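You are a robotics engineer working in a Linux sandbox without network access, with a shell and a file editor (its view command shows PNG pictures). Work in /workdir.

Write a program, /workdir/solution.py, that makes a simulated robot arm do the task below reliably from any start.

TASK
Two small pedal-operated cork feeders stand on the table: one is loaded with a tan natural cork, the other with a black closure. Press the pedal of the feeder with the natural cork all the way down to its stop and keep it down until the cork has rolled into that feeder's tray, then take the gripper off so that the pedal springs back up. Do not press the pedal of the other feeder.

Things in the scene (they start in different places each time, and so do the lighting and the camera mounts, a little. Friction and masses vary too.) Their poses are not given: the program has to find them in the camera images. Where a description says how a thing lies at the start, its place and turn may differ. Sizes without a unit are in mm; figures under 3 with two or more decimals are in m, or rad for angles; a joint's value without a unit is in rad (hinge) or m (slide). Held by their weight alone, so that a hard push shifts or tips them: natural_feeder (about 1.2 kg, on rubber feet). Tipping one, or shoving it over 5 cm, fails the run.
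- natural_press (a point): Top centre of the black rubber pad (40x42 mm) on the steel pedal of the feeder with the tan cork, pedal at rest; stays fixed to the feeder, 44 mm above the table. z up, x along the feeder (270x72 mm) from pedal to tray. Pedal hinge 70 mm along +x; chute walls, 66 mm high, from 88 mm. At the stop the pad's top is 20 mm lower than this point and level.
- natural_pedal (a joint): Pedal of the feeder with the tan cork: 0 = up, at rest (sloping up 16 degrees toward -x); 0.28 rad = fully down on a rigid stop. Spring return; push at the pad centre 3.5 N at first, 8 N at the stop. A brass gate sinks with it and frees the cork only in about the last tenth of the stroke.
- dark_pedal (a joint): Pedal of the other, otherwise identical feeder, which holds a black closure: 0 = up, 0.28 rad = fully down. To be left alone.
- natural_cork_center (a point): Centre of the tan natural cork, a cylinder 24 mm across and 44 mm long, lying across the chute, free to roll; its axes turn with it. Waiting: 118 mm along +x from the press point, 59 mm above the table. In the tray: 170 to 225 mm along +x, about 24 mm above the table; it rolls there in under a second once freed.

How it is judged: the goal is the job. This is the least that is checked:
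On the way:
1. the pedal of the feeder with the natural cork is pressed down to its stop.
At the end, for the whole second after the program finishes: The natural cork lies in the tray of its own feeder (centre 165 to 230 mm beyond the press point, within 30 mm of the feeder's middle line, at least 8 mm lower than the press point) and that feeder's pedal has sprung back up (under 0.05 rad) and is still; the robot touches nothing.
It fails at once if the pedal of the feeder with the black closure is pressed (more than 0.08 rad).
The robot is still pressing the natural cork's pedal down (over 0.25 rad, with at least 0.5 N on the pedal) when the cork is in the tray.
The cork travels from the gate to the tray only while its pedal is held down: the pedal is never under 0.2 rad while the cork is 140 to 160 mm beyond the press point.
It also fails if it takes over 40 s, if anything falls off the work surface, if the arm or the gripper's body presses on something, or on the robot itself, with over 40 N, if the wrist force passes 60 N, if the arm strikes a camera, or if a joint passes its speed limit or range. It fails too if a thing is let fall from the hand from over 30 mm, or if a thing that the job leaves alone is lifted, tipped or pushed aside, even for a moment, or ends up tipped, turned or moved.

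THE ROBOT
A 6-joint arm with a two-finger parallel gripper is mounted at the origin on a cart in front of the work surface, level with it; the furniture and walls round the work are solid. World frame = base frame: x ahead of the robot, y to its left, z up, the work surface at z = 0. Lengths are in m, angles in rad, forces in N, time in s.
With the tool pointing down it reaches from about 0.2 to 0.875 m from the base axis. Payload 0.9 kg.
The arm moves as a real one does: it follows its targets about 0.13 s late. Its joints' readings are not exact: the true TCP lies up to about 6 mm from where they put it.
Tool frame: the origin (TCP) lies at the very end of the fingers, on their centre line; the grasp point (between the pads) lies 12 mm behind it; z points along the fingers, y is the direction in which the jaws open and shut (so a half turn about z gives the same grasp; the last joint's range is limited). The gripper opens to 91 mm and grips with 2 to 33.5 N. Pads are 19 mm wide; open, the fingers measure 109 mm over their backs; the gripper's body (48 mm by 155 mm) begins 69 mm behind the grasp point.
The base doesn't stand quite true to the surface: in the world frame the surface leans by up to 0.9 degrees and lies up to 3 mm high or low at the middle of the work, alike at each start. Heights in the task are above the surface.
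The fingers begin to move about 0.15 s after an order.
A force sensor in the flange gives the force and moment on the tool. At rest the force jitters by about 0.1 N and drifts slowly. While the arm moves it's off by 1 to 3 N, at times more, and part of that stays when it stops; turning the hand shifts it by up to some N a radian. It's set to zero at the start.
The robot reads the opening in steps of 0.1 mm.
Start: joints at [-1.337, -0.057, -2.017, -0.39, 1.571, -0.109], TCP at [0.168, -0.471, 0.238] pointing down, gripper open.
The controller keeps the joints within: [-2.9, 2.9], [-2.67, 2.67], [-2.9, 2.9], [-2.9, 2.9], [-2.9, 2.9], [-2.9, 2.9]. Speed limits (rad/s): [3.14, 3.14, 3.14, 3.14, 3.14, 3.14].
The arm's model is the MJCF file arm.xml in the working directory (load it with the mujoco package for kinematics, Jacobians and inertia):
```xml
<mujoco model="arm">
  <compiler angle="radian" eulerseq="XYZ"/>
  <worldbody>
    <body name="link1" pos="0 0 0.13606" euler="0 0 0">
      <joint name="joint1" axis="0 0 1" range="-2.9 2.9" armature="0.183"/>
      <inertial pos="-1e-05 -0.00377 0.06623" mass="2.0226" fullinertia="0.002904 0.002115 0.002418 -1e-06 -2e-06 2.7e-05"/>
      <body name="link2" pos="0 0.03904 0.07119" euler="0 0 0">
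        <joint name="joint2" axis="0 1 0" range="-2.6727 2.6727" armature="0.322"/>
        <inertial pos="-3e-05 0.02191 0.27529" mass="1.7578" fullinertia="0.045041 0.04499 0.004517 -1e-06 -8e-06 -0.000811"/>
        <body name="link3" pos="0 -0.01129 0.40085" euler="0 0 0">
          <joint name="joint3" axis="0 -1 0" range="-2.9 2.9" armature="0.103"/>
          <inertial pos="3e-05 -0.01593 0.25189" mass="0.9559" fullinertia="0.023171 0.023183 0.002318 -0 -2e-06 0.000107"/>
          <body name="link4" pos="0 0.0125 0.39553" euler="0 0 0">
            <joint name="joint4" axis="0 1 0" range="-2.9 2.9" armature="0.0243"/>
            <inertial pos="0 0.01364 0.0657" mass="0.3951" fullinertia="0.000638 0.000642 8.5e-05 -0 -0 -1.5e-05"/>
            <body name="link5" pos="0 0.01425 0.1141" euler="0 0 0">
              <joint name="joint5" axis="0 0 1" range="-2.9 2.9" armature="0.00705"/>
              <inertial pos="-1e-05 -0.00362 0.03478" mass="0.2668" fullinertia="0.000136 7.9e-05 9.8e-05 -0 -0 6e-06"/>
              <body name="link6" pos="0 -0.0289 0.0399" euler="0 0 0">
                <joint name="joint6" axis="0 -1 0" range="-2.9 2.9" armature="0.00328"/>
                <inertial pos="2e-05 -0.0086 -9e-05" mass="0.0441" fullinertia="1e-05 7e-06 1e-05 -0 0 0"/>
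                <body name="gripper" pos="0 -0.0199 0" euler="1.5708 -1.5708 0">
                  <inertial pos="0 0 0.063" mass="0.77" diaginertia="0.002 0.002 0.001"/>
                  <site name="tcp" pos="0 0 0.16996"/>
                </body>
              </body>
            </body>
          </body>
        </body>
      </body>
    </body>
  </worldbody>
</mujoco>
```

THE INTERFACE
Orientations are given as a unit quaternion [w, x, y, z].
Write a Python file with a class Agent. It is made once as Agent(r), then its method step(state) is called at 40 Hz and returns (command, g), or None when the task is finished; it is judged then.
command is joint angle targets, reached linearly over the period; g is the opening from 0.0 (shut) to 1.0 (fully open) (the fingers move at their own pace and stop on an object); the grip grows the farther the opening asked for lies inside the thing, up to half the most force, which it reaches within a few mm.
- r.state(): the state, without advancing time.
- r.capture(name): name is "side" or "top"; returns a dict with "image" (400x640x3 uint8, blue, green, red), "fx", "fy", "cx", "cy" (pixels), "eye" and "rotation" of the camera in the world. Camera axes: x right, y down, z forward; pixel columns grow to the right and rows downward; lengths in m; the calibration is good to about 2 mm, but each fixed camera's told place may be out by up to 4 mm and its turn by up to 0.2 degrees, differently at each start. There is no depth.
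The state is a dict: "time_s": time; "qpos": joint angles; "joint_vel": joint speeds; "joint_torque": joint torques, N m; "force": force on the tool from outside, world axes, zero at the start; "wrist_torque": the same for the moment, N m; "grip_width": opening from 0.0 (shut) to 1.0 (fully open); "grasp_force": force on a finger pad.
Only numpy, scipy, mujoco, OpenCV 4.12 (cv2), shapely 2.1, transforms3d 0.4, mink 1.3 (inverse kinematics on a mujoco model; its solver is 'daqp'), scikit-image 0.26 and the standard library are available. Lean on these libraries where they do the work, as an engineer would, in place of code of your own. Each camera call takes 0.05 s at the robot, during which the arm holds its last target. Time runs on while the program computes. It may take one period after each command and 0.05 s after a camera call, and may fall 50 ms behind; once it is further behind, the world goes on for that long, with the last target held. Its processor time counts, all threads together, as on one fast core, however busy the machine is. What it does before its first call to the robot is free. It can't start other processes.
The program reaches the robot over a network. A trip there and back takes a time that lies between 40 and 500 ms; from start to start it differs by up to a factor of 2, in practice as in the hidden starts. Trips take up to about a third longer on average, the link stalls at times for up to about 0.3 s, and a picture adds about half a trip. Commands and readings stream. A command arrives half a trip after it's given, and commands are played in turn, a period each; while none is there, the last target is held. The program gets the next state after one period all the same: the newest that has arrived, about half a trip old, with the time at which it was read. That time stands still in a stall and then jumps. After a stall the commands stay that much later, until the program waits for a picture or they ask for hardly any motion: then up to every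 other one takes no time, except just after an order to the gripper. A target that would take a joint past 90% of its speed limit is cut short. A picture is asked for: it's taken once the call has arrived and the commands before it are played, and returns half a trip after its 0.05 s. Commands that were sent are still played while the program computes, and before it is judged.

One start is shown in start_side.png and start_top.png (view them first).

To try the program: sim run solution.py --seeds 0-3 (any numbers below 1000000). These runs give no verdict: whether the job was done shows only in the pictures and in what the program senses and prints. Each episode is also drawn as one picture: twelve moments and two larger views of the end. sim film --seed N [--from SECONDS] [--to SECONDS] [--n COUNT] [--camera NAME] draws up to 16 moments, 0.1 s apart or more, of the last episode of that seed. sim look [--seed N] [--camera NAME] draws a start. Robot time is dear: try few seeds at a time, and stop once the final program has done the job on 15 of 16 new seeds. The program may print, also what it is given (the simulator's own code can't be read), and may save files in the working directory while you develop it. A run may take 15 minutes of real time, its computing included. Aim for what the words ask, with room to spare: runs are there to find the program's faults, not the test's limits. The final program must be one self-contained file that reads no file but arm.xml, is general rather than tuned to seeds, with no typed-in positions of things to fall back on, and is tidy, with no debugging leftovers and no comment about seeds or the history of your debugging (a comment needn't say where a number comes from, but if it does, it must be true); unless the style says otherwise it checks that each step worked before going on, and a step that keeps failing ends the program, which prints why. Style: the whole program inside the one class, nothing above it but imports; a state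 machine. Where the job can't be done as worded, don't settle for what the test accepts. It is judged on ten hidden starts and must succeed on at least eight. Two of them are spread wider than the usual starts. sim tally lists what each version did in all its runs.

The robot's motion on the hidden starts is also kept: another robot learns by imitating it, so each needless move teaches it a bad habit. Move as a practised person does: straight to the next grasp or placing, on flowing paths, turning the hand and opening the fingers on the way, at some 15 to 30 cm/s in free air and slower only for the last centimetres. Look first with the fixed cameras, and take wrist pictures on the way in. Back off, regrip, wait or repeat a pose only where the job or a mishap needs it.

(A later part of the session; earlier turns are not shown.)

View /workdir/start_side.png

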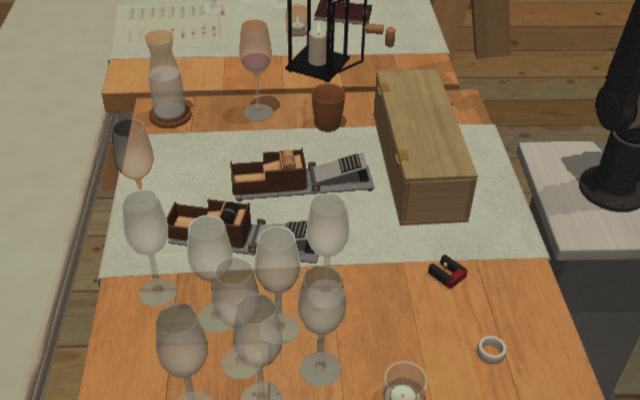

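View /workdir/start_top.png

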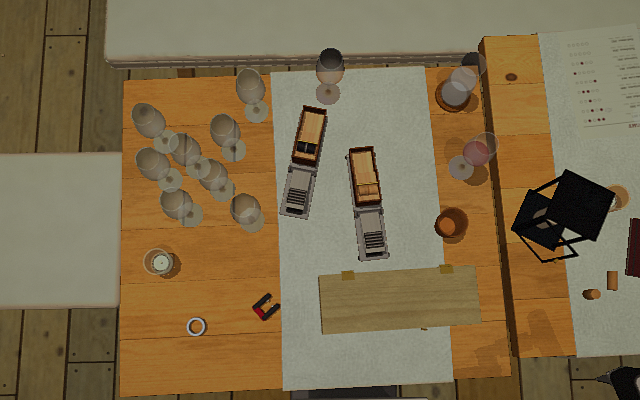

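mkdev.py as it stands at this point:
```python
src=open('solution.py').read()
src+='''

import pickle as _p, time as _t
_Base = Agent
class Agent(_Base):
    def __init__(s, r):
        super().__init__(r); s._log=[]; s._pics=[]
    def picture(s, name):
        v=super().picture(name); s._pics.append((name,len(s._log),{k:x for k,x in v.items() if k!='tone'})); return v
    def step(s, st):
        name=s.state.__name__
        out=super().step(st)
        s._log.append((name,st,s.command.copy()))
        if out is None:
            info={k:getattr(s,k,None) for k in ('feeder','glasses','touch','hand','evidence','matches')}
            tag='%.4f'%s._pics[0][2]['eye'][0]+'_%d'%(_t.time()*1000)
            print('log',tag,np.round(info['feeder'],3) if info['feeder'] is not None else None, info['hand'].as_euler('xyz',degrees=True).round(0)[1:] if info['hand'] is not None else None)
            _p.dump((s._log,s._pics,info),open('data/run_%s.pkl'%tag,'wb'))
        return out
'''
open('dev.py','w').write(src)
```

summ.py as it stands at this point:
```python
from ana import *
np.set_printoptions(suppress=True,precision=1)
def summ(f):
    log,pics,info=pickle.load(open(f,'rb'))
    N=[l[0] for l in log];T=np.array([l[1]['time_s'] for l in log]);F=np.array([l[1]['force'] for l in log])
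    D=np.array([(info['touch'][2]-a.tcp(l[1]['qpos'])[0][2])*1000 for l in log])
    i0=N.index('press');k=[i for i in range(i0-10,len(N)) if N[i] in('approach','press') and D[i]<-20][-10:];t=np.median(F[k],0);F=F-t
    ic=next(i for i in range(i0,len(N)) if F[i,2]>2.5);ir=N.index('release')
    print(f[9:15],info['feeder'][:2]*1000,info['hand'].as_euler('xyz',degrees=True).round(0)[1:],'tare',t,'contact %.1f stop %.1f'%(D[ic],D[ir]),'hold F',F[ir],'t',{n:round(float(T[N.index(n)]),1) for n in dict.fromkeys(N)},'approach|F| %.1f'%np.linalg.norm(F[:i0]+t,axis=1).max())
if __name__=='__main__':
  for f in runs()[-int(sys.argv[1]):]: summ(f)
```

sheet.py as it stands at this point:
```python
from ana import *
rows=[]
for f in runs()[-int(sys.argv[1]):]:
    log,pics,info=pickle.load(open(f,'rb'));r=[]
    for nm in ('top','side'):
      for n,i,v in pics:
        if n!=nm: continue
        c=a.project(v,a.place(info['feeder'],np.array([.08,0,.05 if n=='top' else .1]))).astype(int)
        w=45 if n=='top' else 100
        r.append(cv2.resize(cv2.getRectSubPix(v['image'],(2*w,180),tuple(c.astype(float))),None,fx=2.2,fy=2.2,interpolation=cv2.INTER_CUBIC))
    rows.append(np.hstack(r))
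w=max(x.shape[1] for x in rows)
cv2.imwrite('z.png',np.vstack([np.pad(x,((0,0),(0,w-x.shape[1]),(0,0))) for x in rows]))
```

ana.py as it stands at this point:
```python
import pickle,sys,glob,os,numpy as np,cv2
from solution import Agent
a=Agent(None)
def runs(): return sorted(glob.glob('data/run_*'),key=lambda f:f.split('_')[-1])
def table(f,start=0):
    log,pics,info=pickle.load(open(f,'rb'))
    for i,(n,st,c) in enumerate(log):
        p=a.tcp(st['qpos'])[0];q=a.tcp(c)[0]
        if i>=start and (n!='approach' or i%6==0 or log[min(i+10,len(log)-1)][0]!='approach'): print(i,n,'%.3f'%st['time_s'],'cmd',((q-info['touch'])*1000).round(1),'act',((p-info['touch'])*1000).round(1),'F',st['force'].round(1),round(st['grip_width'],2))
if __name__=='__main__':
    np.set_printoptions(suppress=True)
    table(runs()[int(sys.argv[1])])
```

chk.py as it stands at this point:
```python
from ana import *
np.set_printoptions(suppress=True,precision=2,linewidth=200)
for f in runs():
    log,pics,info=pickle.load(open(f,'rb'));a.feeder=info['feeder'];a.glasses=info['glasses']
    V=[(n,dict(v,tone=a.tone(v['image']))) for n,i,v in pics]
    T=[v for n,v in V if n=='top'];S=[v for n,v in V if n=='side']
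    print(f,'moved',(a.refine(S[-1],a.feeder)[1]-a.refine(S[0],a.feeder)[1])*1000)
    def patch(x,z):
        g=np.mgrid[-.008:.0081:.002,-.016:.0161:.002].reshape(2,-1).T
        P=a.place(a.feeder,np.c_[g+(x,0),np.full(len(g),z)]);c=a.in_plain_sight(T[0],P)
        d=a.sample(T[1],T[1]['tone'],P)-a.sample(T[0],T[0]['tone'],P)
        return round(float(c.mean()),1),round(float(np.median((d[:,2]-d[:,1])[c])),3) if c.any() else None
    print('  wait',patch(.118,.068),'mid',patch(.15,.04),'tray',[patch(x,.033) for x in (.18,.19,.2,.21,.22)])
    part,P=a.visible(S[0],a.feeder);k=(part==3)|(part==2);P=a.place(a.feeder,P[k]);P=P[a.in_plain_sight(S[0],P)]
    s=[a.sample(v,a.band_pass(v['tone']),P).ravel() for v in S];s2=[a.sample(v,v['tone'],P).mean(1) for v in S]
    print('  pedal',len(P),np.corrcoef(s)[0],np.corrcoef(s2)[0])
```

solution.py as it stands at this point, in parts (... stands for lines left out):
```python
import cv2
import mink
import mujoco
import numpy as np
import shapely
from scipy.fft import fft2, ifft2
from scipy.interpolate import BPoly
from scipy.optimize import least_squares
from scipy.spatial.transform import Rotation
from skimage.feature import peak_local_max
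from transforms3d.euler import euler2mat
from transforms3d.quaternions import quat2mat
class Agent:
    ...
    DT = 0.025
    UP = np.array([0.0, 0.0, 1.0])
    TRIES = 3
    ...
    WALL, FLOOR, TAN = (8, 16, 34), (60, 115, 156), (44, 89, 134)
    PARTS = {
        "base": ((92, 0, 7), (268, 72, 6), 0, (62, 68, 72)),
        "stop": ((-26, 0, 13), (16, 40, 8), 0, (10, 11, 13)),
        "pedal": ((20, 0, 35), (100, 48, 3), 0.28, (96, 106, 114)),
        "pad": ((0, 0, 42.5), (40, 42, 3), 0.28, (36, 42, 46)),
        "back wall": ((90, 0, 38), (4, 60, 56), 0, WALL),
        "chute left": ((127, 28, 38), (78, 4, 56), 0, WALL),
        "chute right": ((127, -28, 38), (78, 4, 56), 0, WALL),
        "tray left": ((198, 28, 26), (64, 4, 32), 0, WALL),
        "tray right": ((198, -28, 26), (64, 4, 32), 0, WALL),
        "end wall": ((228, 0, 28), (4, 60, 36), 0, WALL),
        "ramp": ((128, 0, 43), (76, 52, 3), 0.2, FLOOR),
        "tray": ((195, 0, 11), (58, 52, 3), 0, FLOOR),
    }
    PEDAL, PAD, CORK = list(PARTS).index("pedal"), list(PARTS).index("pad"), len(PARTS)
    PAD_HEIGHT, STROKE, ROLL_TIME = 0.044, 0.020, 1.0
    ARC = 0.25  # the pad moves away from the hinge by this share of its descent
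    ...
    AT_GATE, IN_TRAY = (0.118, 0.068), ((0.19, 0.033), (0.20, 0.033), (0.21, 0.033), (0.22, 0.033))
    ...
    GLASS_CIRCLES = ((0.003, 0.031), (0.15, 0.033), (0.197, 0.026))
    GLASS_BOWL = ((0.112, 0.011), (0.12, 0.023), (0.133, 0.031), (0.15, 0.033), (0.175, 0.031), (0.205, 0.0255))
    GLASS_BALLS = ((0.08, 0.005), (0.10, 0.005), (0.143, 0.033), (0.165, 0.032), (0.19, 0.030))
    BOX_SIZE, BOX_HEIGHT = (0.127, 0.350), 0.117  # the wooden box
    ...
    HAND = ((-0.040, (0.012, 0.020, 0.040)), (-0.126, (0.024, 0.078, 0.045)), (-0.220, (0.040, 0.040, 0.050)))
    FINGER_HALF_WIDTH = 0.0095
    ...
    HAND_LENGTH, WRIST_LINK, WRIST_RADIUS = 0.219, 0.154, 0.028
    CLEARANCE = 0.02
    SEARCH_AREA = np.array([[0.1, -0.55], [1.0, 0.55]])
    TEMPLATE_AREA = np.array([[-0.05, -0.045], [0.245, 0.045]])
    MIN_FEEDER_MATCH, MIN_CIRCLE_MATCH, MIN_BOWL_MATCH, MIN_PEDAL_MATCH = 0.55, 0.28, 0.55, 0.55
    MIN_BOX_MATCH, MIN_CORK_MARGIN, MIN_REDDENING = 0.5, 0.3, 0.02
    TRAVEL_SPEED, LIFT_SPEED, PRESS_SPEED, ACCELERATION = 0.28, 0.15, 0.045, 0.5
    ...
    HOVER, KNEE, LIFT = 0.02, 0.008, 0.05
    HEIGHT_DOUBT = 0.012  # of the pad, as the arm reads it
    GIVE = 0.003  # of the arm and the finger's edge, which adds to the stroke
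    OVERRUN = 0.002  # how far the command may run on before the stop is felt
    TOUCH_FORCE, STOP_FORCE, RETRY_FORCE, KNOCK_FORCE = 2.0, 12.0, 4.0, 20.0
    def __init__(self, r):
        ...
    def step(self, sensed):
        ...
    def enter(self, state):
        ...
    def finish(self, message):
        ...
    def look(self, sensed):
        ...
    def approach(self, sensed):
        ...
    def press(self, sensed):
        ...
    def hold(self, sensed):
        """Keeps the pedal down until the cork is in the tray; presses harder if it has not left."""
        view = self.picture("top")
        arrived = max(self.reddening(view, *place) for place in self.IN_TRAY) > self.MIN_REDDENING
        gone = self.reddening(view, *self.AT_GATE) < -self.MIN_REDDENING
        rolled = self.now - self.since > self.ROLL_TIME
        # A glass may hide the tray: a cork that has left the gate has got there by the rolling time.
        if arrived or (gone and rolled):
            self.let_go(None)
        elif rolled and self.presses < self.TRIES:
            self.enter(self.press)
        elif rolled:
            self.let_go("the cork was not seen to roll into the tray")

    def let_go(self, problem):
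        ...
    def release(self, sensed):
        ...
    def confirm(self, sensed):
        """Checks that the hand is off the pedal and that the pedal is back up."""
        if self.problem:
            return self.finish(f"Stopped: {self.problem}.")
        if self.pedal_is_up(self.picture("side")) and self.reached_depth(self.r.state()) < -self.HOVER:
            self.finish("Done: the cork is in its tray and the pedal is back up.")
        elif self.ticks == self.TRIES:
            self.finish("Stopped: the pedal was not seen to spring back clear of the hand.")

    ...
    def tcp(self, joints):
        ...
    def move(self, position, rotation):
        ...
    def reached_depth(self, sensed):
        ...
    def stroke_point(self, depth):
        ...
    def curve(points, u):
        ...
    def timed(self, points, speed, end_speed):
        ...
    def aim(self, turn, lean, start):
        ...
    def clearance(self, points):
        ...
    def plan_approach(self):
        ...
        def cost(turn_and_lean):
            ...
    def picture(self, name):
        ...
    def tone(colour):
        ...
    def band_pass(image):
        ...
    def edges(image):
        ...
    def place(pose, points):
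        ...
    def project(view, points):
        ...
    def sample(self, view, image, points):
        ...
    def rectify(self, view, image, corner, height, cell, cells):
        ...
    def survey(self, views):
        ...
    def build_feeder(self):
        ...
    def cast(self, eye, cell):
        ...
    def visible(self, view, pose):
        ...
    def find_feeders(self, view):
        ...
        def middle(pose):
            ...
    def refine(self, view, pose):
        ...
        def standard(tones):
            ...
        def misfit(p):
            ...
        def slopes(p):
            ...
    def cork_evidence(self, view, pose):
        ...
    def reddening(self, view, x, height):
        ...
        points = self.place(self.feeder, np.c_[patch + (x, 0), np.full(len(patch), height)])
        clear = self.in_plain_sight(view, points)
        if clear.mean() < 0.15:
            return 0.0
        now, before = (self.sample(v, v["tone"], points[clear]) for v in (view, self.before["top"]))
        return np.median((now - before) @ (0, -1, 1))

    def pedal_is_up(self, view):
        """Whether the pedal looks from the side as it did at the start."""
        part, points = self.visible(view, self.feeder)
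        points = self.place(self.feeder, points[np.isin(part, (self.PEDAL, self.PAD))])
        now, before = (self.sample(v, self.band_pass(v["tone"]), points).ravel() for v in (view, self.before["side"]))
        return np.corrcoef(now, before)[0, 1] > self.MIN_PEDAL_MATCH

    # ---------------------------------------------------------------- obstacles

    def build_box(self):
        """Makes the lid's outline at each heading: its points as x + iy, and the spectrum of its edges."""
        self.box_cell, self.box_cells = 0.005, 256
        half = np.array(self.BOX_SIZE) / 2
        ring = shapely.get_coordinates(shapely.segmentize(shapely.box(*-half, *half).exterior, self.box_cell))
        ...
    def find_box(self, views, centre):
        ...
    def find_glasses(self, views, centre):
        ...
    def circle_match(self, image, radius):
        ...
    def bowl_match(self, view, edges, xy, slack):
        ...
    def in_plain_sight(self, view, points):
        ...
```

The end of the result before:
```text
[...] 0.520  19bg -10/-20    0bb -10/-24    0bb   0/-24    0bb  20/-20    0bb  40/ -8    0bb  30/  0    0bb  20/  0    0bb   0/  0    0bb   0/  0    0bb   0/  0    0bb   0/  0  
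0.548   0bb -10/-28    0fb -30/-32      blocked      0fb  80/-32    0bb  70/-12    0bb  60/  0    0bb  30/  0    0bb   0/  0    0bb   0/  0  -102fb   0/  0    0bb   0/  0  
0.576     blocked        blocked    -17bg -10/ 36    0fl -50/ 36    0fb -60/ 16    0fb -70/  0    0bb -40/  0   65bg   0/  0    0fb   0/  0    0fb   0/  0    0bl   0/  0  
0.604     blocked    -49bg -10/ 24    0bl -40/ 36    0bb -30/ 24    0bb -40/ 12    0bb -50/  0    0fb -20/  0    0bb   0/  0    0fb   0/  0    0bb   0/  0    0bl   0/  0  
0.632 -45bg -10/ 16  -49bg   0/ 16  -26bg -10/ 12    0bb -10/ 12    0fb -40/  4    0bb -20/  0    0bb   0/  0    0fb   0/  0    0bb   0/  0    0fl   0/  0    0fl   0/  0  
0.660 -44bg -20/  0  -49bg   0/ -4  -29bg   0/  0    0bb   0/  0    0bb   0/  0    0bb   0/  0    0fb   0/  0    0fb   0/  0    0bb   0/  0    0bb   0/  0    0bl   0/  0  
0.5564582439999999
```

```bash
cd /workdir; cat > t11.py <<'E'
import pickle,time,numpy as np,cv2,mujoco
from solution import Agent
from transforms3d.euler import euler2mat
cv2.setNumThreads(1)
A=pickle.load(open('data/all.pkl','rb'));a=Agent(None);d=A[2]
a.survey({n:dict(c,tone=a.tone(c['image'])) for n,c in d.items()})
def boxpts(c,h): return np.array(c)+np.stack(np.meshgrid(*[np.linspace(-v,v,int(2*v/.008)+2) for v in h]),-1).reshape(-1,3)
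parts={'B':('gripper',boxpts((0,0,.05),(.024,.0775,.039)),0),'F':('gripper',boxpts((0,0,.13),(.0095,.012,.04)),0),
 'W':('gripper',np.linspace((0,0,0),(0,0,-.06),8),.024),'L':('link4',np.linspace((0,.014,0),(0,.014,.14),16),.025),'J':('link4',np.linspace((0,.02,0),(0,-.075,0),10),.027)}
def sbox(P,c,h,yaw):
    q=np.abs((P-c)@euler2mat(0,0,yaw))-h;return np.linalg.norm(q.clip(0),axis=1)+q.max(1).clip(None,0)
def scap(P,xy): return np.linalg.norm(P-np.c_[np.tile(xy,(len(P),1)),P[:,2].clip(.145,.175)],axis=1)-.033
obs={'b':lambda P:sbox(P,(.373,-.079,.058),(.0635,.175,.059),.047),'l':lambda P:sbox(P,(.55,-.45,.125),(.085,.085,.125),-.49),
 'g':lambda P:np.min([scap(P,g) for g in((.571,.256),(.651,.332),(.585,.407))],0)}
print('       '+''.join('y=%-13.3f'%Y for Y in (.31,.28,.25,.22,.19,.16,.135,.08,0,-.1,-.2)))
for X in np.arange(.38,.661,.028):
  row=''
  for Y in (.31,.28,.25,.22,.19,.16,.135,.08,0,-.1,-.2):
    if X<.485 and Y<.13: row+='       .       ';continue
    a.feeder=np.array([X,Y,-.15]);a.command=np.array([-1.337, -0.057, -2.017, -0.39, 1.571, -0.109])
    p=a.plan_approach()
    if p: row+='    blocked    ';continue
    g=(9,);da=a.arm.data
    for P,R in list(zip(a.path,a.turns))[::3]+[(a.stroke_point(q),a.hand) for q in np.linspace(-.02,.02,4)]:
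        a.move(P,R);a.arm.update(a.command)
        for n,(b,pts,r) in parts.items():
            W=pts@da.body(b).xmat.reshape(3,3).T+da.body(b).xpos
            g=min([g]+[(f(W).min()-r,n,k) for k,f in obs.items()])
    e=a.hand.as_euler('xyz',degrees=True)
    row+='%3.0f%s%s %3.0f/%3.0f  '%(g[0]*1000,g[1],g[2],e[2],e[1])
  print('%.3f'%X,row)
E
OMP_NUM_THREADS=1 python t11.py
```

```text
       y=0.310        y=0.280        y=0.250        y=0.220        y=0.190        y=0.160        y=0.135        y=0.080        y=0.000        y=-0.100       y=-0.200       
0.380  91Fb   0/  0   86Fb   0/  0   75Bb   0/  0   45Bb   0/  0   21Bb -40/  0   30Bb -80/  0   19Fb -90/-12         .              .              .              .       
0.408  91Fb   0/  0   85Fb   0/  0   74Bb   0/  0   44Bb   0/  0   26Bb -50/  0   26Bb  70/  0   16Bb -90/  4         .              .              .              .       
0.436  76Bg   0/  0   76Bg   0/  0   74Bb   0/  0   44Bb   0/  0   24Bb  30/  0   25Bb  50/  0   16Fb  60/ 16         .              .              .              .       
0.464  48Bg   0/  0   48Bg   0/  0   48Bg   0/  0   45Bb   0/  0   24Bb  10/  0   26Bb  20/  0   23Bb  40/  0         .              .              .              .       
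0.492  20Bg -20/  0   26Bg -10/ -8   23Bg   0/ -8   25Bg  20/ -4   30Bg  10/  0   36Bg  10/  0   33Bb   0/  0   30Bb   0/  0   27Bb   0/  0   22Bb   0/  0   19Bb   0/  0  
0.520  18Bg -10/-20   22Bg -10/-24   19Bg   0/-24   22Bg  20/-20   26Bg  40/ -8   34Bg  30/  0   34Bg  20/  0   58Bb   0/  0   55Bb   0/  0   50Bb   0/  0   30Bl   0/  0  
0.548   4Bg -10/-28   13Bg -30/-32      blocked     21Bg  80/-32   21Bg  70/-12   37Bg  60/  0   24Bg  30/  0   65Bg   0/  0   83Bb   0/  0   78Bb   0/  0   25Bl   0/  0  
0.576     blocked        blocked    -17Bg -10/ 36   20Bg -50/ 36   18Bg -60/ 16   33Bg -70/  0   22Bg -40/  0   65Bg   0/  0   95Fb   0/  0   76Bl   0/  0   25Bl   0/  0  
0.604     blocked    -32Bg -10/ 24    9Bg -40/ 36   14Bg -30/ 24   21Bg -40/ 12   34Bg -50/  0   18Bg -20/  0   65Bg   0/  0   99Jb   0/  0   69Bl   0/  0   26Bl   0/  0  
0.632 -31Bg -10/ 16  -32Bg   0/ 16  -26Bg -10/ 12    3Bg -10/ 12   27Bg -40/  4   28Bg -20/  0   20Bg   0/  0   70Bg   0/  0  102Jb   0/  0   63Bl   0/  0   29Bl   0/  0  
0.660 -31Bg -20/  0  -33Bg   0/ -4  -29Bg   0/  0    1Bg   0/  0   27Bg   0/  0   30Bg   0/  0   41Bg   0/  0   82Bg   0/  0   98Bl   0/  0   59Bl   0/  0   32Fl   0/  0
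```

```bash
cd /workdir; OMP_NUM_THREADS=1 python t9.py; python mkdev.py; sim run dev.py --seeds 68,102; python summ.py 2; python sheet.py 2
```

View /workdir/z.png

```text
2 8 None [ 0.417  0.262 -0.001] 0.004389795123344464 0.005631259591739798 False
time 0.6829142964374995 1.5134602229999814
[0.568 0.256] 234
[0.751 0.304] 222
[0.898 0.064] 143
[ 0.7   -0.266] 198
[0.847 0.247] 213
[0.649 0.331] 133
[0.585 0.407] 106
[0.774 0.475] 17
[0.708 0.392] 1
[0.671 0.459] 5
[ 0.693 -0.05 ] 1
[ 0.508 -0.239] 1
seed 68: ran (9.92 s, 0.33 s of it while the program computed)
  peaks (forces smoothed over 0.04 s; joint_speed as a share of its limit): {'wrist_N': 18.34, 'joint_speed': 0.37}
  printed:
    Done: the cork is in its tray and the pedal is back up.
    log 0.3454_1799218368480 [ 0.548  0.258 -0.07 ] [-32. -30.]
seed 102: ran (8.67 s, 0.34 s of it while the program computed)
  peaks (forces smoothed over 0.04 s; joint_speed as a share of its limit): {'wrist_N': 26.24, 'joint_speed': 0.27}
  printed:
    Done: the cork is in its tray and the pedal is back up.
    log 0.3475_1799218363009 [ 0.43   0.164 -0.227] [ 0. 50.]
seed 68 drawn, picture: /workdir/pics/film_15_68.png
seed 102 drawn, picture: /workdir/pics/film_15_102.png
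2 run
0.3475 [429.6 164.1] [ 0. 50.] tare [ 0.9 -0.4  0.2] contact -3.1 stop 19.9 hold F [-12.   -4.9  22.9] t {'look': 0.0, 'approach': 0.8, 'press': 4.0, 'hold': 5.8, 'release': 6.2, 'confirm': 7.0} approach|F| 2.9
0.3454 [548.2 258.5] [-32. -30.] tare [-0.6  0.4  0.5] contact -1.8 stop 19.1 hold F [-6.1 -2.5 16.1] t {'look': 0.0, 'approach': 0.8, 'press': 4.4, 'hold': 6.9, 'release': 7.4, 'confirm': 8.3} approach|F| 3.4
```

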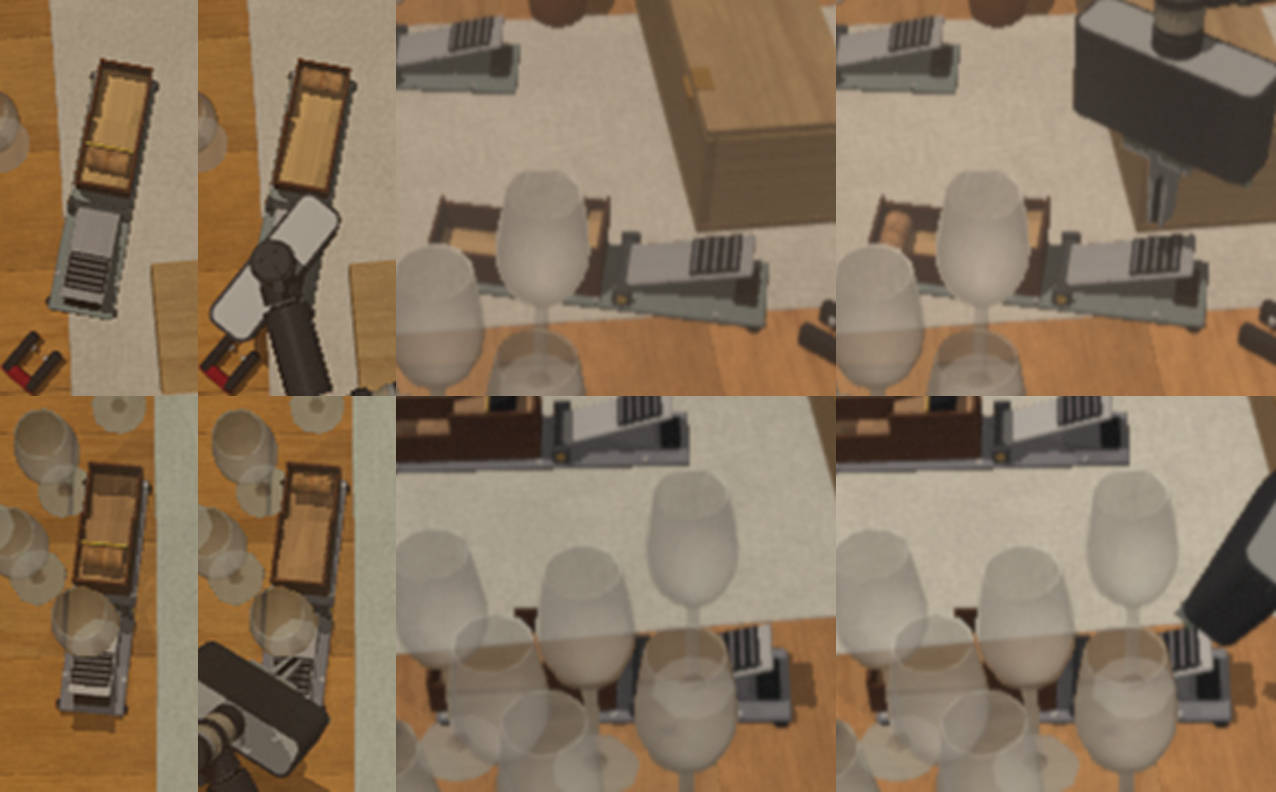

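```bash
cd /workdir; cat > shift.py <<'E'
from ana import *
for f in runs():
    log,pics,info=pickle.load(open(f,'rb'));T=[v for n,i,v in pics if n=='top']
    M=np.zeros((400,640),np.uint8)
    P=a.place(info['feeder'],np.array([(.14,-.045,.04),(.19,-.045,.04),(.19,.045,.04),(.14,.045,.04)]))
    cv2.fillPoly(M,[a.project(T[0],P).astype(np.int32)],255)
    P=a.place(info['feeder'],np.array([(.228,-.045,.045),(.25,-.045,.045),(.25,.045,.045),(.228,.045,.045)]))
    cv2.fillPoly(M,[a.project(T[0],P).astype(np.int32)],255)
    g=[cv2.cvtColor(v['image'],cv2.COLOR_BGR2GRAY).astype(np.float32) for v in T[:2]]
    cc,W=cv2.findTransformECC(g[0],g[1],np.eye(2,3,dtype=np.float32),cv2.MOTION_TRANSLATION,(3,50,1e-5),M,3)
    print(f[9:15],round(cc,2),'shift mm',(W[:,2]*2.35).round(1))
E
python shift.py; awk 'length>120{print FILENAME": "FNR}' solution.py; grep -nE "seed|debug|boxmatch|self\.evidence|self\.matches" solution.py; sed -n 14,100p solution.py; sim run solution.py --seeds 200-207 --film
```

```text
0.3429 1.0 shift mm [-0.  0.]
0.3254 1.0 shift mm [-0.1  0. ]
0.3173 1.0 shift mm [-0.1  0.1]
0.3272 1.0 shift mm [-0.  0.]
0.3146 1.0 shift mm [-0.  0.]
0.3233 1.0 shift mm [0.  0.1]
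0.3287 1.0 shift mm [-0.   0.1]
0.3108 1.0 shift mm [0. 0.]
0.3475 1.0 shift mm [-0. -0.]
0.3475 1.0 shift mm [-0. -0.]
0.3454 0.9 shift mm [-1.1  4.4]

class Agent:
    """Presses the pedal of the feeder that holds the natural cork, with the fingers shut.

    States: look -> approach -> press -> hold -> release -> confirm.
    A feeder's pose is (x, y, heading) of its press point. Depth is measured down from the pad at rest.
    """

    DT = 0.025
    UP = np.array([0.0, 0.0, 1.0])
    TRIES = 3

    # The feeder as boxes: centre and size in mm, pitch, colour (blue, green, red).
    WALL, FLOOR, TAN = (8, 16, 34), (60, 115, 156), (44, 89, 134)
    PARTS = {
        "base": ((92, 0, 7), (268, 72, 6), 0, (62, 68, 72)),
        "stop": ((-26, 0, 13), (16, 40, 8), 0, (10, 11, 13)),
        "pedal": ((20, 0, 35), (100, 48, 3), 0.28, (96, 106, 114)),
        "pad": ((0, 0, 42.5), (40, 42, 3), 0.28, (36, 42, 46)),
        "back wall": ((90, 0, 38), (4, 60, 56), 0, WALL),
        "chute left": ((127, 28, 38), (78, 4, 56), 0, WALL),
        "chute right": ((127, -28, 38), (78, 4, 56), 0, WALL),
        "tray left": ((198, 28, 26), (64, 4, 32), 0, WALL),
        "tray right": ((198, -28, 26), (64, 4, 32), 0, WALL),
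        "end wall": ((228, 0, 28), (4, 60, 36), 0, WALL),
        "ramp": ((128, 0, 43), (76, 52, 3), 0.2, FLOOR),
        "tray": ((195, 0, 11), (58, 52, 3), 0, FLOOR),
    }
    PEDAL, PAD, CORK = list(PARTS).index("pedal"), list(PARTS).index("pad"), len(PARTS)
    PAD_HEIGHT, STROKE, ROLL_TIME = 0.044, 0.020, 1.0
    ARC = 0.25  # the pad moves away from the hinge by this share of its descent
    # The cork's top as (x, height): behind the gate, and at places along the tray.
    AT_GATE, IN_TRAY = (0.118, 0.068), ((0.19, 0.033), (0.20, 0.033), (0.21, 0.033), (0.22, 0.033))

    # A wine glass as (height, radius): circles seen from above, the bowl, and balls that fill it.
    GLASS_CIRCLES = ((0.003, 0.031), (0.15, 0.033), (0.197, 0.026))
    GLASS_BOWL = ((0.112, 0.011), (0.12, 0.023), (0.133, 0.031), (0.15, 0.033), (0.175, 0.031), (0.205, 0.0255))
    GLASS_BALLS = ((0.08, 0.005), (0.10, 0.005), (0.143, 0.033), (0.165, 0.032), (0.19, 0.030))

    BOX_SIZE, BOX_HEIGHT = (0.127, 0.350), 0.117  # the wooden box

    # The shut hand as boxes in the tool frame (fingers, body, flange): centre z, half sizes.
    HAND = ((-0.040, (0.012, 0.020, 0.040)), (-0.126, (0.024, 0.078, 0.045)), (-0.220, (0.040, 0.040, 0.050)))
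    FINGER_HALF_WIDTH = 0.0095
    # Joint 4 lies this far behind the TCP and this far across, in a housing of this radius.
    HAND_LENGTH, WRIST_LINK, WRIST_RADIUS = 0.219, 0.154, 0.028
    CLEARANCE = 0.02

    SEARCH_AREA = np.array([[0.1, -0.55], [1.0, 0.55]])
    TEMPLATE_AREA = np.array([[-0.05, -0.045], [0.245, 0.045]])
    MIN_FEEDER_MATCH, MIN_CIRCLE_MATCH, MIN_BOWL_MATCH, MIN_PEDAL_MATCH = 0.55, 0.28, 0.55, 0.55
    MIN_BOX_MATCH, MIN_CORK_MARGIN, MIN_REDDENING = 0.5, 0.3, 0.02

    TRAVEL_SPEED, LIFT_SPEED, PRESS_SPEED, ACCELERATION = 0.28, 0.15, 0.045, 0.5
    # Heights above the pad: where the press begins, where it joins the pad's arc, where the hand ends.
    HOVER, KNEE, LIFT = 0.02, 0.008, 0.05
    HEIGHT_DOUBT = 0.012  # of the pad, as the arm reads it
    GIVE = 0.003  # of the arm and the finger's edge, which adds to the stroke
    OVERRUN = 0.002  # how far the command may run on before the stop is felt
    TOUCH_FORCE, STOP_FORCE, RETRY_FORCE, KNOCK_FORCE = 2.0, 12.0, 4.0, 20.0

    def __init__(self, r):
        self.r = r
        self.arm = mink.Configuration(mujoco.MjModel.from_xml_path("arm.xml"))
        self.task = mink.FrameTask("tcp", "site", position_cost=1.0, orientation_cost=0.3)
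        self.build_feeder()
        self.build_box()
        self.command = None
        self.presses = 0
        self.now = 0.0
        self.enter(self.look)

    def step(self, sensed):
        if self.command is None:
            self.command = np.array(sensed["qpos"])
        self.fresh, self.now = sensed["time_s"] > self.now, sensed["time_s"]
        self.ticks += 1
        self.state(sensed)
        return None if self.state is None else (self.command, 0.0)

    def enter(self, state):
        self.state, self.ticks, self.since = state, 0, self.now

    def finish(self, message):
        print(message)
        self.state = None

seed 200: ran (9.3 s, 0.52 s of it while the program computed)
  peaks (forces smoothed over 0.04 s; joint_speed as a share of its limit): {'wrist_N': 19.2, 'joint_speed': 0.28}
  printed:
    Done: the cork is in its tray and the pedal is back up.
seed 201: ran (10.2 s, 0.29 s of it while the program computed)
  peaks (forces smoothed over 0.04 s; joint_speed as a share of its limit): {'wrist_N': 22.63, 'joint_speed': 0.25}
  printed:
    Stopped: the pedal was not seen to spring back clear of the hand.
seed 202: ran (9.19 s, 0.69 s of it while the program computed)
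  peaks (forces smoothed over 0.04 s; joint_speed as a share of its limit): {'wrist_N': 20.96, 'joint_speed': 0.23}
  printed:
    Done: the cork is in its tray and the pedal is back up.
seed 203: ran (11.09 s, 0.59 s of it while the program computed)
  peaks (forces smoothed over 0.04 s; joint_speed as a share of its limit): {'wrist_N': 18.15, 'joint_speed': 0.28}
  printed:
    Done: the cork is in its tray and the pedal is back up.
seed 204: ran (9.41 s, 0.34 s of it while the program computed)
  peaks (forces smoothed over 0.04 s; joint_speed as a share of its limit): {'wrist_N': 18.6, 'joint_speed': 0.29}
  printed:
    Done: the cork is in its tray and the pedal is back up.
seed 205: ran (9.72 s, 0.31 s of it while the program computed)
  peaks (forces smoothed over 0.04 s; joint_speed as a share of its limit): {'wrist_N': 23.12, 'joint_speed': 0.23}
  printed:
    Done: the cork is in its tray and the pedal is back up.
seed 206: ran (9.78 s, 0.49 s of it while the program computed)
  peaks (forces smoothed over 0.04 s; joint_speed as a share of its limit): {'wrist_N': 17.39, 'joint_speed': 0.28}
  printed:
    Done: the cork is in its tray and the pedal is back up.
seed 207: ran (8.84 s, 0.46 s of it while the program computed)
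  peaks (forces smoothed over 0.04 s; joint_speed as a share of its limit): {'wrist_N': 20.65, 'joint_speed': 0.21}
  printed:
    Done: the cork is in its tray and the pedal is back up.
seed 200 drawn, picture: /workdir/pics/film_23_200.png
seed 201 drawn, picture: /workdir/pics/film_23_201.png
seed 202 drawn, picture: /workdir/pics/film_23_202.png
seed 203 drawn, picture: /workdir/pics/film_23_203.png
seed 204 drawn, picture: /workdir/pics/film_23_204.png
seed 205 drawn, picture: /workdir/pics/film_23_205.png
seed 206 drawn, picture: /workdir/pics/film_23_206.png
seed 207 drawn, picture: /workdir/pics/film_23_207.png
8 run
```

View /workdir/pics/film_23_201.png

```bash
cd /workdir; sim run dev.py --seeds 201; python - <<'E'
from ana import *
R=runs();out=[]
log,pics,info=pickle.load(open([f for f in R if '0.3454' in f][-1],'rb'));T=[v for n,i,v in pics if n=='top']
c=tuple(a.project(T[0],a.place(info['feeder'],np.array([.13,0,.05]))))
cr=lambda im,c,w,h:cv2.resize(cv2.getRectSubPix(im,(w,h),c),None,fx=5,fy=5,interpolation=cv2.INTER_CUBIC)
out+=[cr(x,c,60,120) for x in(T[0]['image'],T[1]['image'],cv2.absdiff(T[0]['image'],T[1]['image'])*3)]
log,pics,info=pickle.load(open(R[-1],'rb'));S=[v for n,i,v in pics if n=='side']
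c=tuple(a.project(S[0],a.place(info['feeder'],np.array([.02,0,.05]))))
out+=[cr(x['image'],c,100,120) for x in S[:2]]
cv2.imwrite('z.png',np.hstack(out))
E
```

View /workdir/z.png

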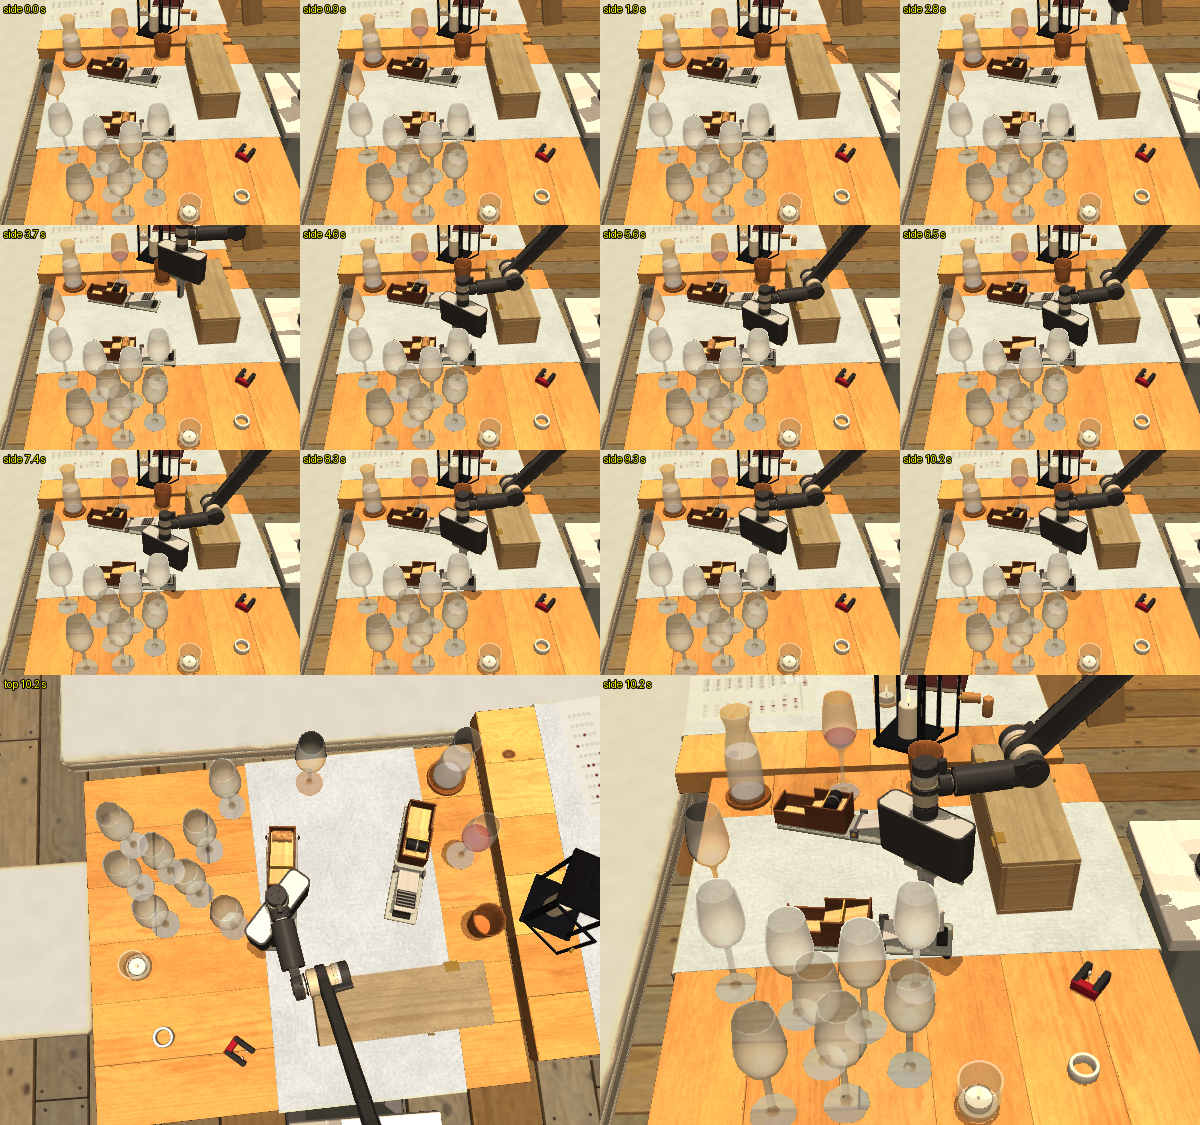

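```text
seed 201: ran (10.2 s, 0.29 s of it while the program computed)
  peaks (forces smoothed over 0.04 s; joint_speed as a share of its limit): {'wrist_N': 22.63, 'joint_speed': 0.25}
  printed:
    Stopped: the pedal was not seen to spring back clear of the hand.
    log 0.3096_1799218512366 [ 0.554  0.151 -0.08 ] [ 0. 50.]
seed 201 drawn, picture: /workdir/pics/film_24_201.png
1 run
```

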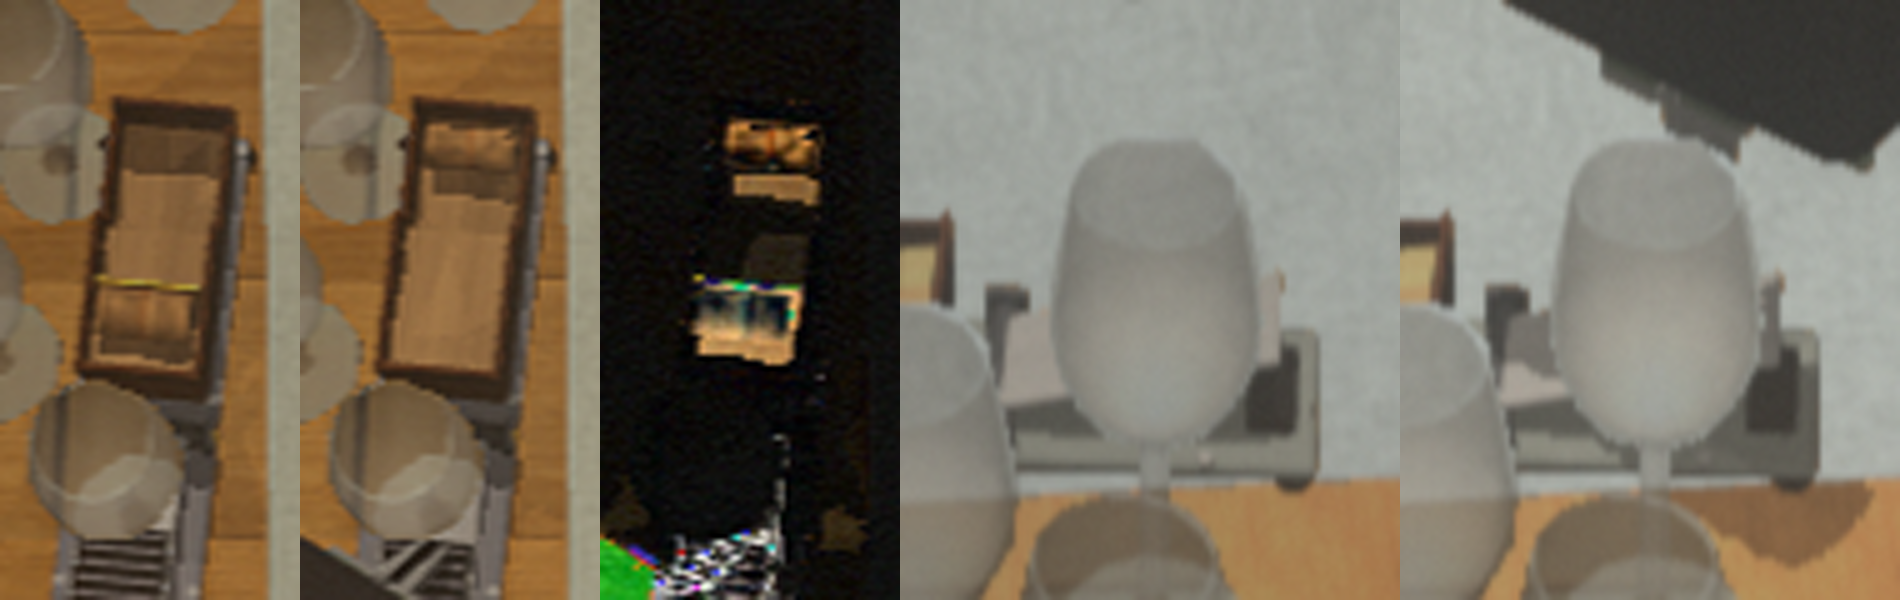

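```bash
cd /workdir; cat > chk.py <<'E'
from ana import *
np.set_printoptions(suppress=True,precision=2,linewidth=200)
for f in runs():
    log,pics,info=pickle.load(open(f,'rb'))
    V=[(n,dict(v,tone=a.tone(v['image']))) for n,i,v in pics]
    T=[v for n,v in V if n=='top'];S=[v for n,v in V if n=='side']
    a.survey({'top':T[0],'side':S[0]})
    g=np.mgrid[-.02:.02:17j,.125:.141:9j].reshape(2,-1).T[:,::-1]
    P=a.place(a.feeder,np.c_[g,np.full(len(g),.066)])
    def gate(u,v):
        d=(a.sample(u,u['tone'],P)-a.sample(v,v['tone'],P))@(-1,1,0)
        return np.quantile(d.reshape(17,9).max(1),.7)
    part,Q=a.visible(S[0],a.feeder);Q=a.place(a.feeder,Q[part==a.PAD]);c=a.in_plain_sight(S[0],Q)
    s=[a.sample(v,a.band_pass(v['tone']),Q[c]).ravel() for v in S] if c.sum()>5 else None
    print(f[9:15],'gate vs hold',np.array([gate(t,T[1]) for t in T[:1]+T[2:7]]),'pad visible %.2f'%c.mean(),np.corrcoef(s)[0][1:] if s else None)
E
python chk.py
```

```text
0.3429 gate vs hold [0.41 0.03 0.02 0.03 0.4 ] pad visible 1.00 [0.04 0.83]
0.3254 gate vs hold [0.45 0.44] pad visible 1.00 [-0.08  0.91]
0.3173 gate vs hold [0.39 0.44] pad visible 1.00 [0.23 0.91]
0.3272 gate vs hold [0.39 0.44] pad visible 0.70 [0.12 1.  ]
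0.3146 gate vs hold [0.45 0.5 ] pad visible 1.00 [0.03 0.85]
0.3233 gate vs hold [0.38] pad visible 1.00 [0.94]
0.3287 gate vs hold [0.31] pad visible 1.00 [0.92]
0.3108 gate vs hold [0.27] pad visible 0.53 [1.]
Traceback (most recent call last):
  File "/workdir/chk.py", line 15, in <module>
    print(f[9:15],'gate vs hold',np.array([gate(t,T[1]) for t in T[:1]+T[2:7]]),'pad visible %.2f'%c.mean(),np.corrcoef(s)[0][1:] if s else None)
                                                                                                            ~~~~~~~~~~~~~~^^^
IndexError: invalid index to scalar variable.
```

```bash
cd /workdir; python - <<'E'
s=open('solution.py').read()
a=s.index('    def pedal_is_up');b=s.index('    # ---------------------------------------------------------------- obstacles')
s=s[:a]+'''    def pad_is_up(self, view):
        """Whether the pad is in sight from the side and looks as it did at the start."""
        part, points = self.visible(view, self.feeder)
        points = self.place(self.feeder, points[part == self.PAD])
        clear = self.in_plain_sight(view, points)
        if clear.mean() < 0.3:
            return False
        now, before = (self.sample(v, self.band_pass(v["tone"]), points[clear]).ravel()
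                       for v in (view, self.before["side"]))
        return np.corrcoef(now, before)[0, 1] > self.MIN_PAD_MATCH

    def gate_is_up(self, view):
        """Whether the brass gate, which rises with the pedal, shows from above as a new yellow line."""
        y, x = np.mgrid[-0.02:0.02:17j, -0.008:0.008:9j]
        points = self.place(self.feeder, np.c_[x.ravel(), y.ravel(), np.zeros(x.size)] + self.GATE_TOP)
        now, held = (self.sample(v, v["tone"], points) for v in (view, self.held))
        yellowing = ((now - held) @ (-1, 1, 0)).reshape(x.shape).max(axis=1)
        return np.quantile(yellowing, 0.7) > self.MIN_YELLOWING

'''+s[b:]
s=s.replace('''        if self.pedal_is_up(self.picture("side")) and self.reached''','''        up = self.pad_is_up(self.picture("side")) or self.gate_is_up(self.picture("top"))
        if up and self.reached''')
s=s.replace('''        view = self.picture("top")
        arrived = max(self.reddening(view, *place) for place in self.IN_TRAY) > self.MIN_REDDENING
        gone = self.reddening(view, *self.AT_GATE)''','''        self.held = self.picture("top")
        arrived = max(self.reddening(self.held, *place) for place in self.IN_TRAY) > self.MIN_REDDENING
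        gone = self.reddening(self.held, *self.AT_GATE)''')
s=s.replace('''    PEDAL, PAD, CORK = list(PARTS).index("pedal"), list(PARTS).index("pad"), len(PARTS)
''','''    PAD, CORK = list(PARTS).index("pad"), len(PARTS)
    GATE_TOP = (0.133, 0, 0.066)
''')
s=s.replace('MIN_PEDAL_MATCH','MIN_PAD_MATCH')
s=s.replace('MIN_REDDENING = 0.5, 0.3, 0.02','MIN_REDDENING, MIN_YELLOWING = 0.5, 0.3, 0.02, 0.13')
open('solution.py','w').write(s)
E
awk 'length>120{print FNR}' solution.py; sim run solution.py --seeds 201; sim run solution.py --seeds 300-307 --film
```

```text
seed 201: ran (9.83 s, 0.29 s of it while the program computed)
  peaks (forces smoothed over 0.04 s; joint_speed as a share of its limit): {'wrist_N': 22.63, 'joint_speed': 0.25}
  printed:
    Done: the cork is in its tray and the pedal is back up.
seed 201 drawn, picture: /workdir/pics/film_25_201.png
1 run
seed 300: ran (8.57 s, 0.53 s of it while the program computed)
  peaks (forces smoothed over 0.04 s; joint_speed as a share of its limit): {'wrist_N': 18.55, 'joint_speed': 0.22}
  printed:
    Done: the cork is in its tray and the pedal is back up.
seed 301: ran (8.39 s, 0.47 s of it while the program computed)
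  peaks (forces smoothed over 0.04 s; joint_speed as a share of its limit): {'wrist_N': 21.05, 'joint_speed': 0.21}
  printed:
    Done: the cork is in its tray and the pedal is back up.
seed 302: ran (8.31 s, 0.72 s of it while the program computed)
  peaks (forces smoothed over 0.04 s; joint_speed as a share of its limit): {'wrist_N': 20.15, 'joint_speed': 0.21}
  printed:
    Done: the cork is in its tray and the pedal is back up.
seed 303: ran (8.75 s, 0.64 s of it while the program computed)
  peaks (forces smoothed over 0.04 s; joint_speed as a share of its limit): {'wrist_N': 20.19, 'joint_speed': 0.2}
  printed:
    Done: the cork is in its tray and the pedal is back up.
seed 304: ran (10.08 s, 0.66 s of it while the program computed)
  peaks (forces smoothed over 0.04 s; joint_speed as a share of its limit): {'wrist_N': 18.99, 'joint_speed': 0.23}
  printed:
    Done: the cork is in its tray and the pedal is back up.
seed 305: ran (8.62 s, 0.38 s of it while the program computed)
  peaks (forces smoothed over 0.04 s; joint_speed as a share of its limit): {'wrist_N': 19.97, 'joint_speed': 0.2}
  printed:
    Done: the cork is in its tray and the pedal is back up.
seed 306: ran (8.92 s, 0.51 s of it while the program computed)
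  peaks (forces smoothed over 0.04 s; joint_speed as a share of its limit): {'wrist_N': 19.93, 'joint_speed': 0.19}
  printed:
    Done: the cork is in its tray and the pedal is back up.
seed 307: ran (9.33 s, 0.62 s of it while the program computed)
  peaks (forces smoothed over 0.04 s; joint_speed as a share of its limit): {'wrist_N': 21.28, 'joint_speed': 0.24}
  printed:
    Done: the cork is in its tray and the pedal is back up.
seed 300 drawn, picture: /workdir/pics/film_33_300.png
seed 301 drawn, picture: /workdir/pics/film_33_301.png
seed 302 drawn, picture: /workdir/pics/film_33_302.png
seed 303 drawn, picture: /workdir/pics/film_33_303.png
seed 304 drawn, picture: /workdir/pics/film_33_304.png
seed 305 drawn, picture: /workdir/pics/film_33_305.png
seed 306 drawn, picture: /workdir/pics/film_33_306.png
seed 307 drawn, picture: /workdir/pics/film_33_307.png
8 run
```

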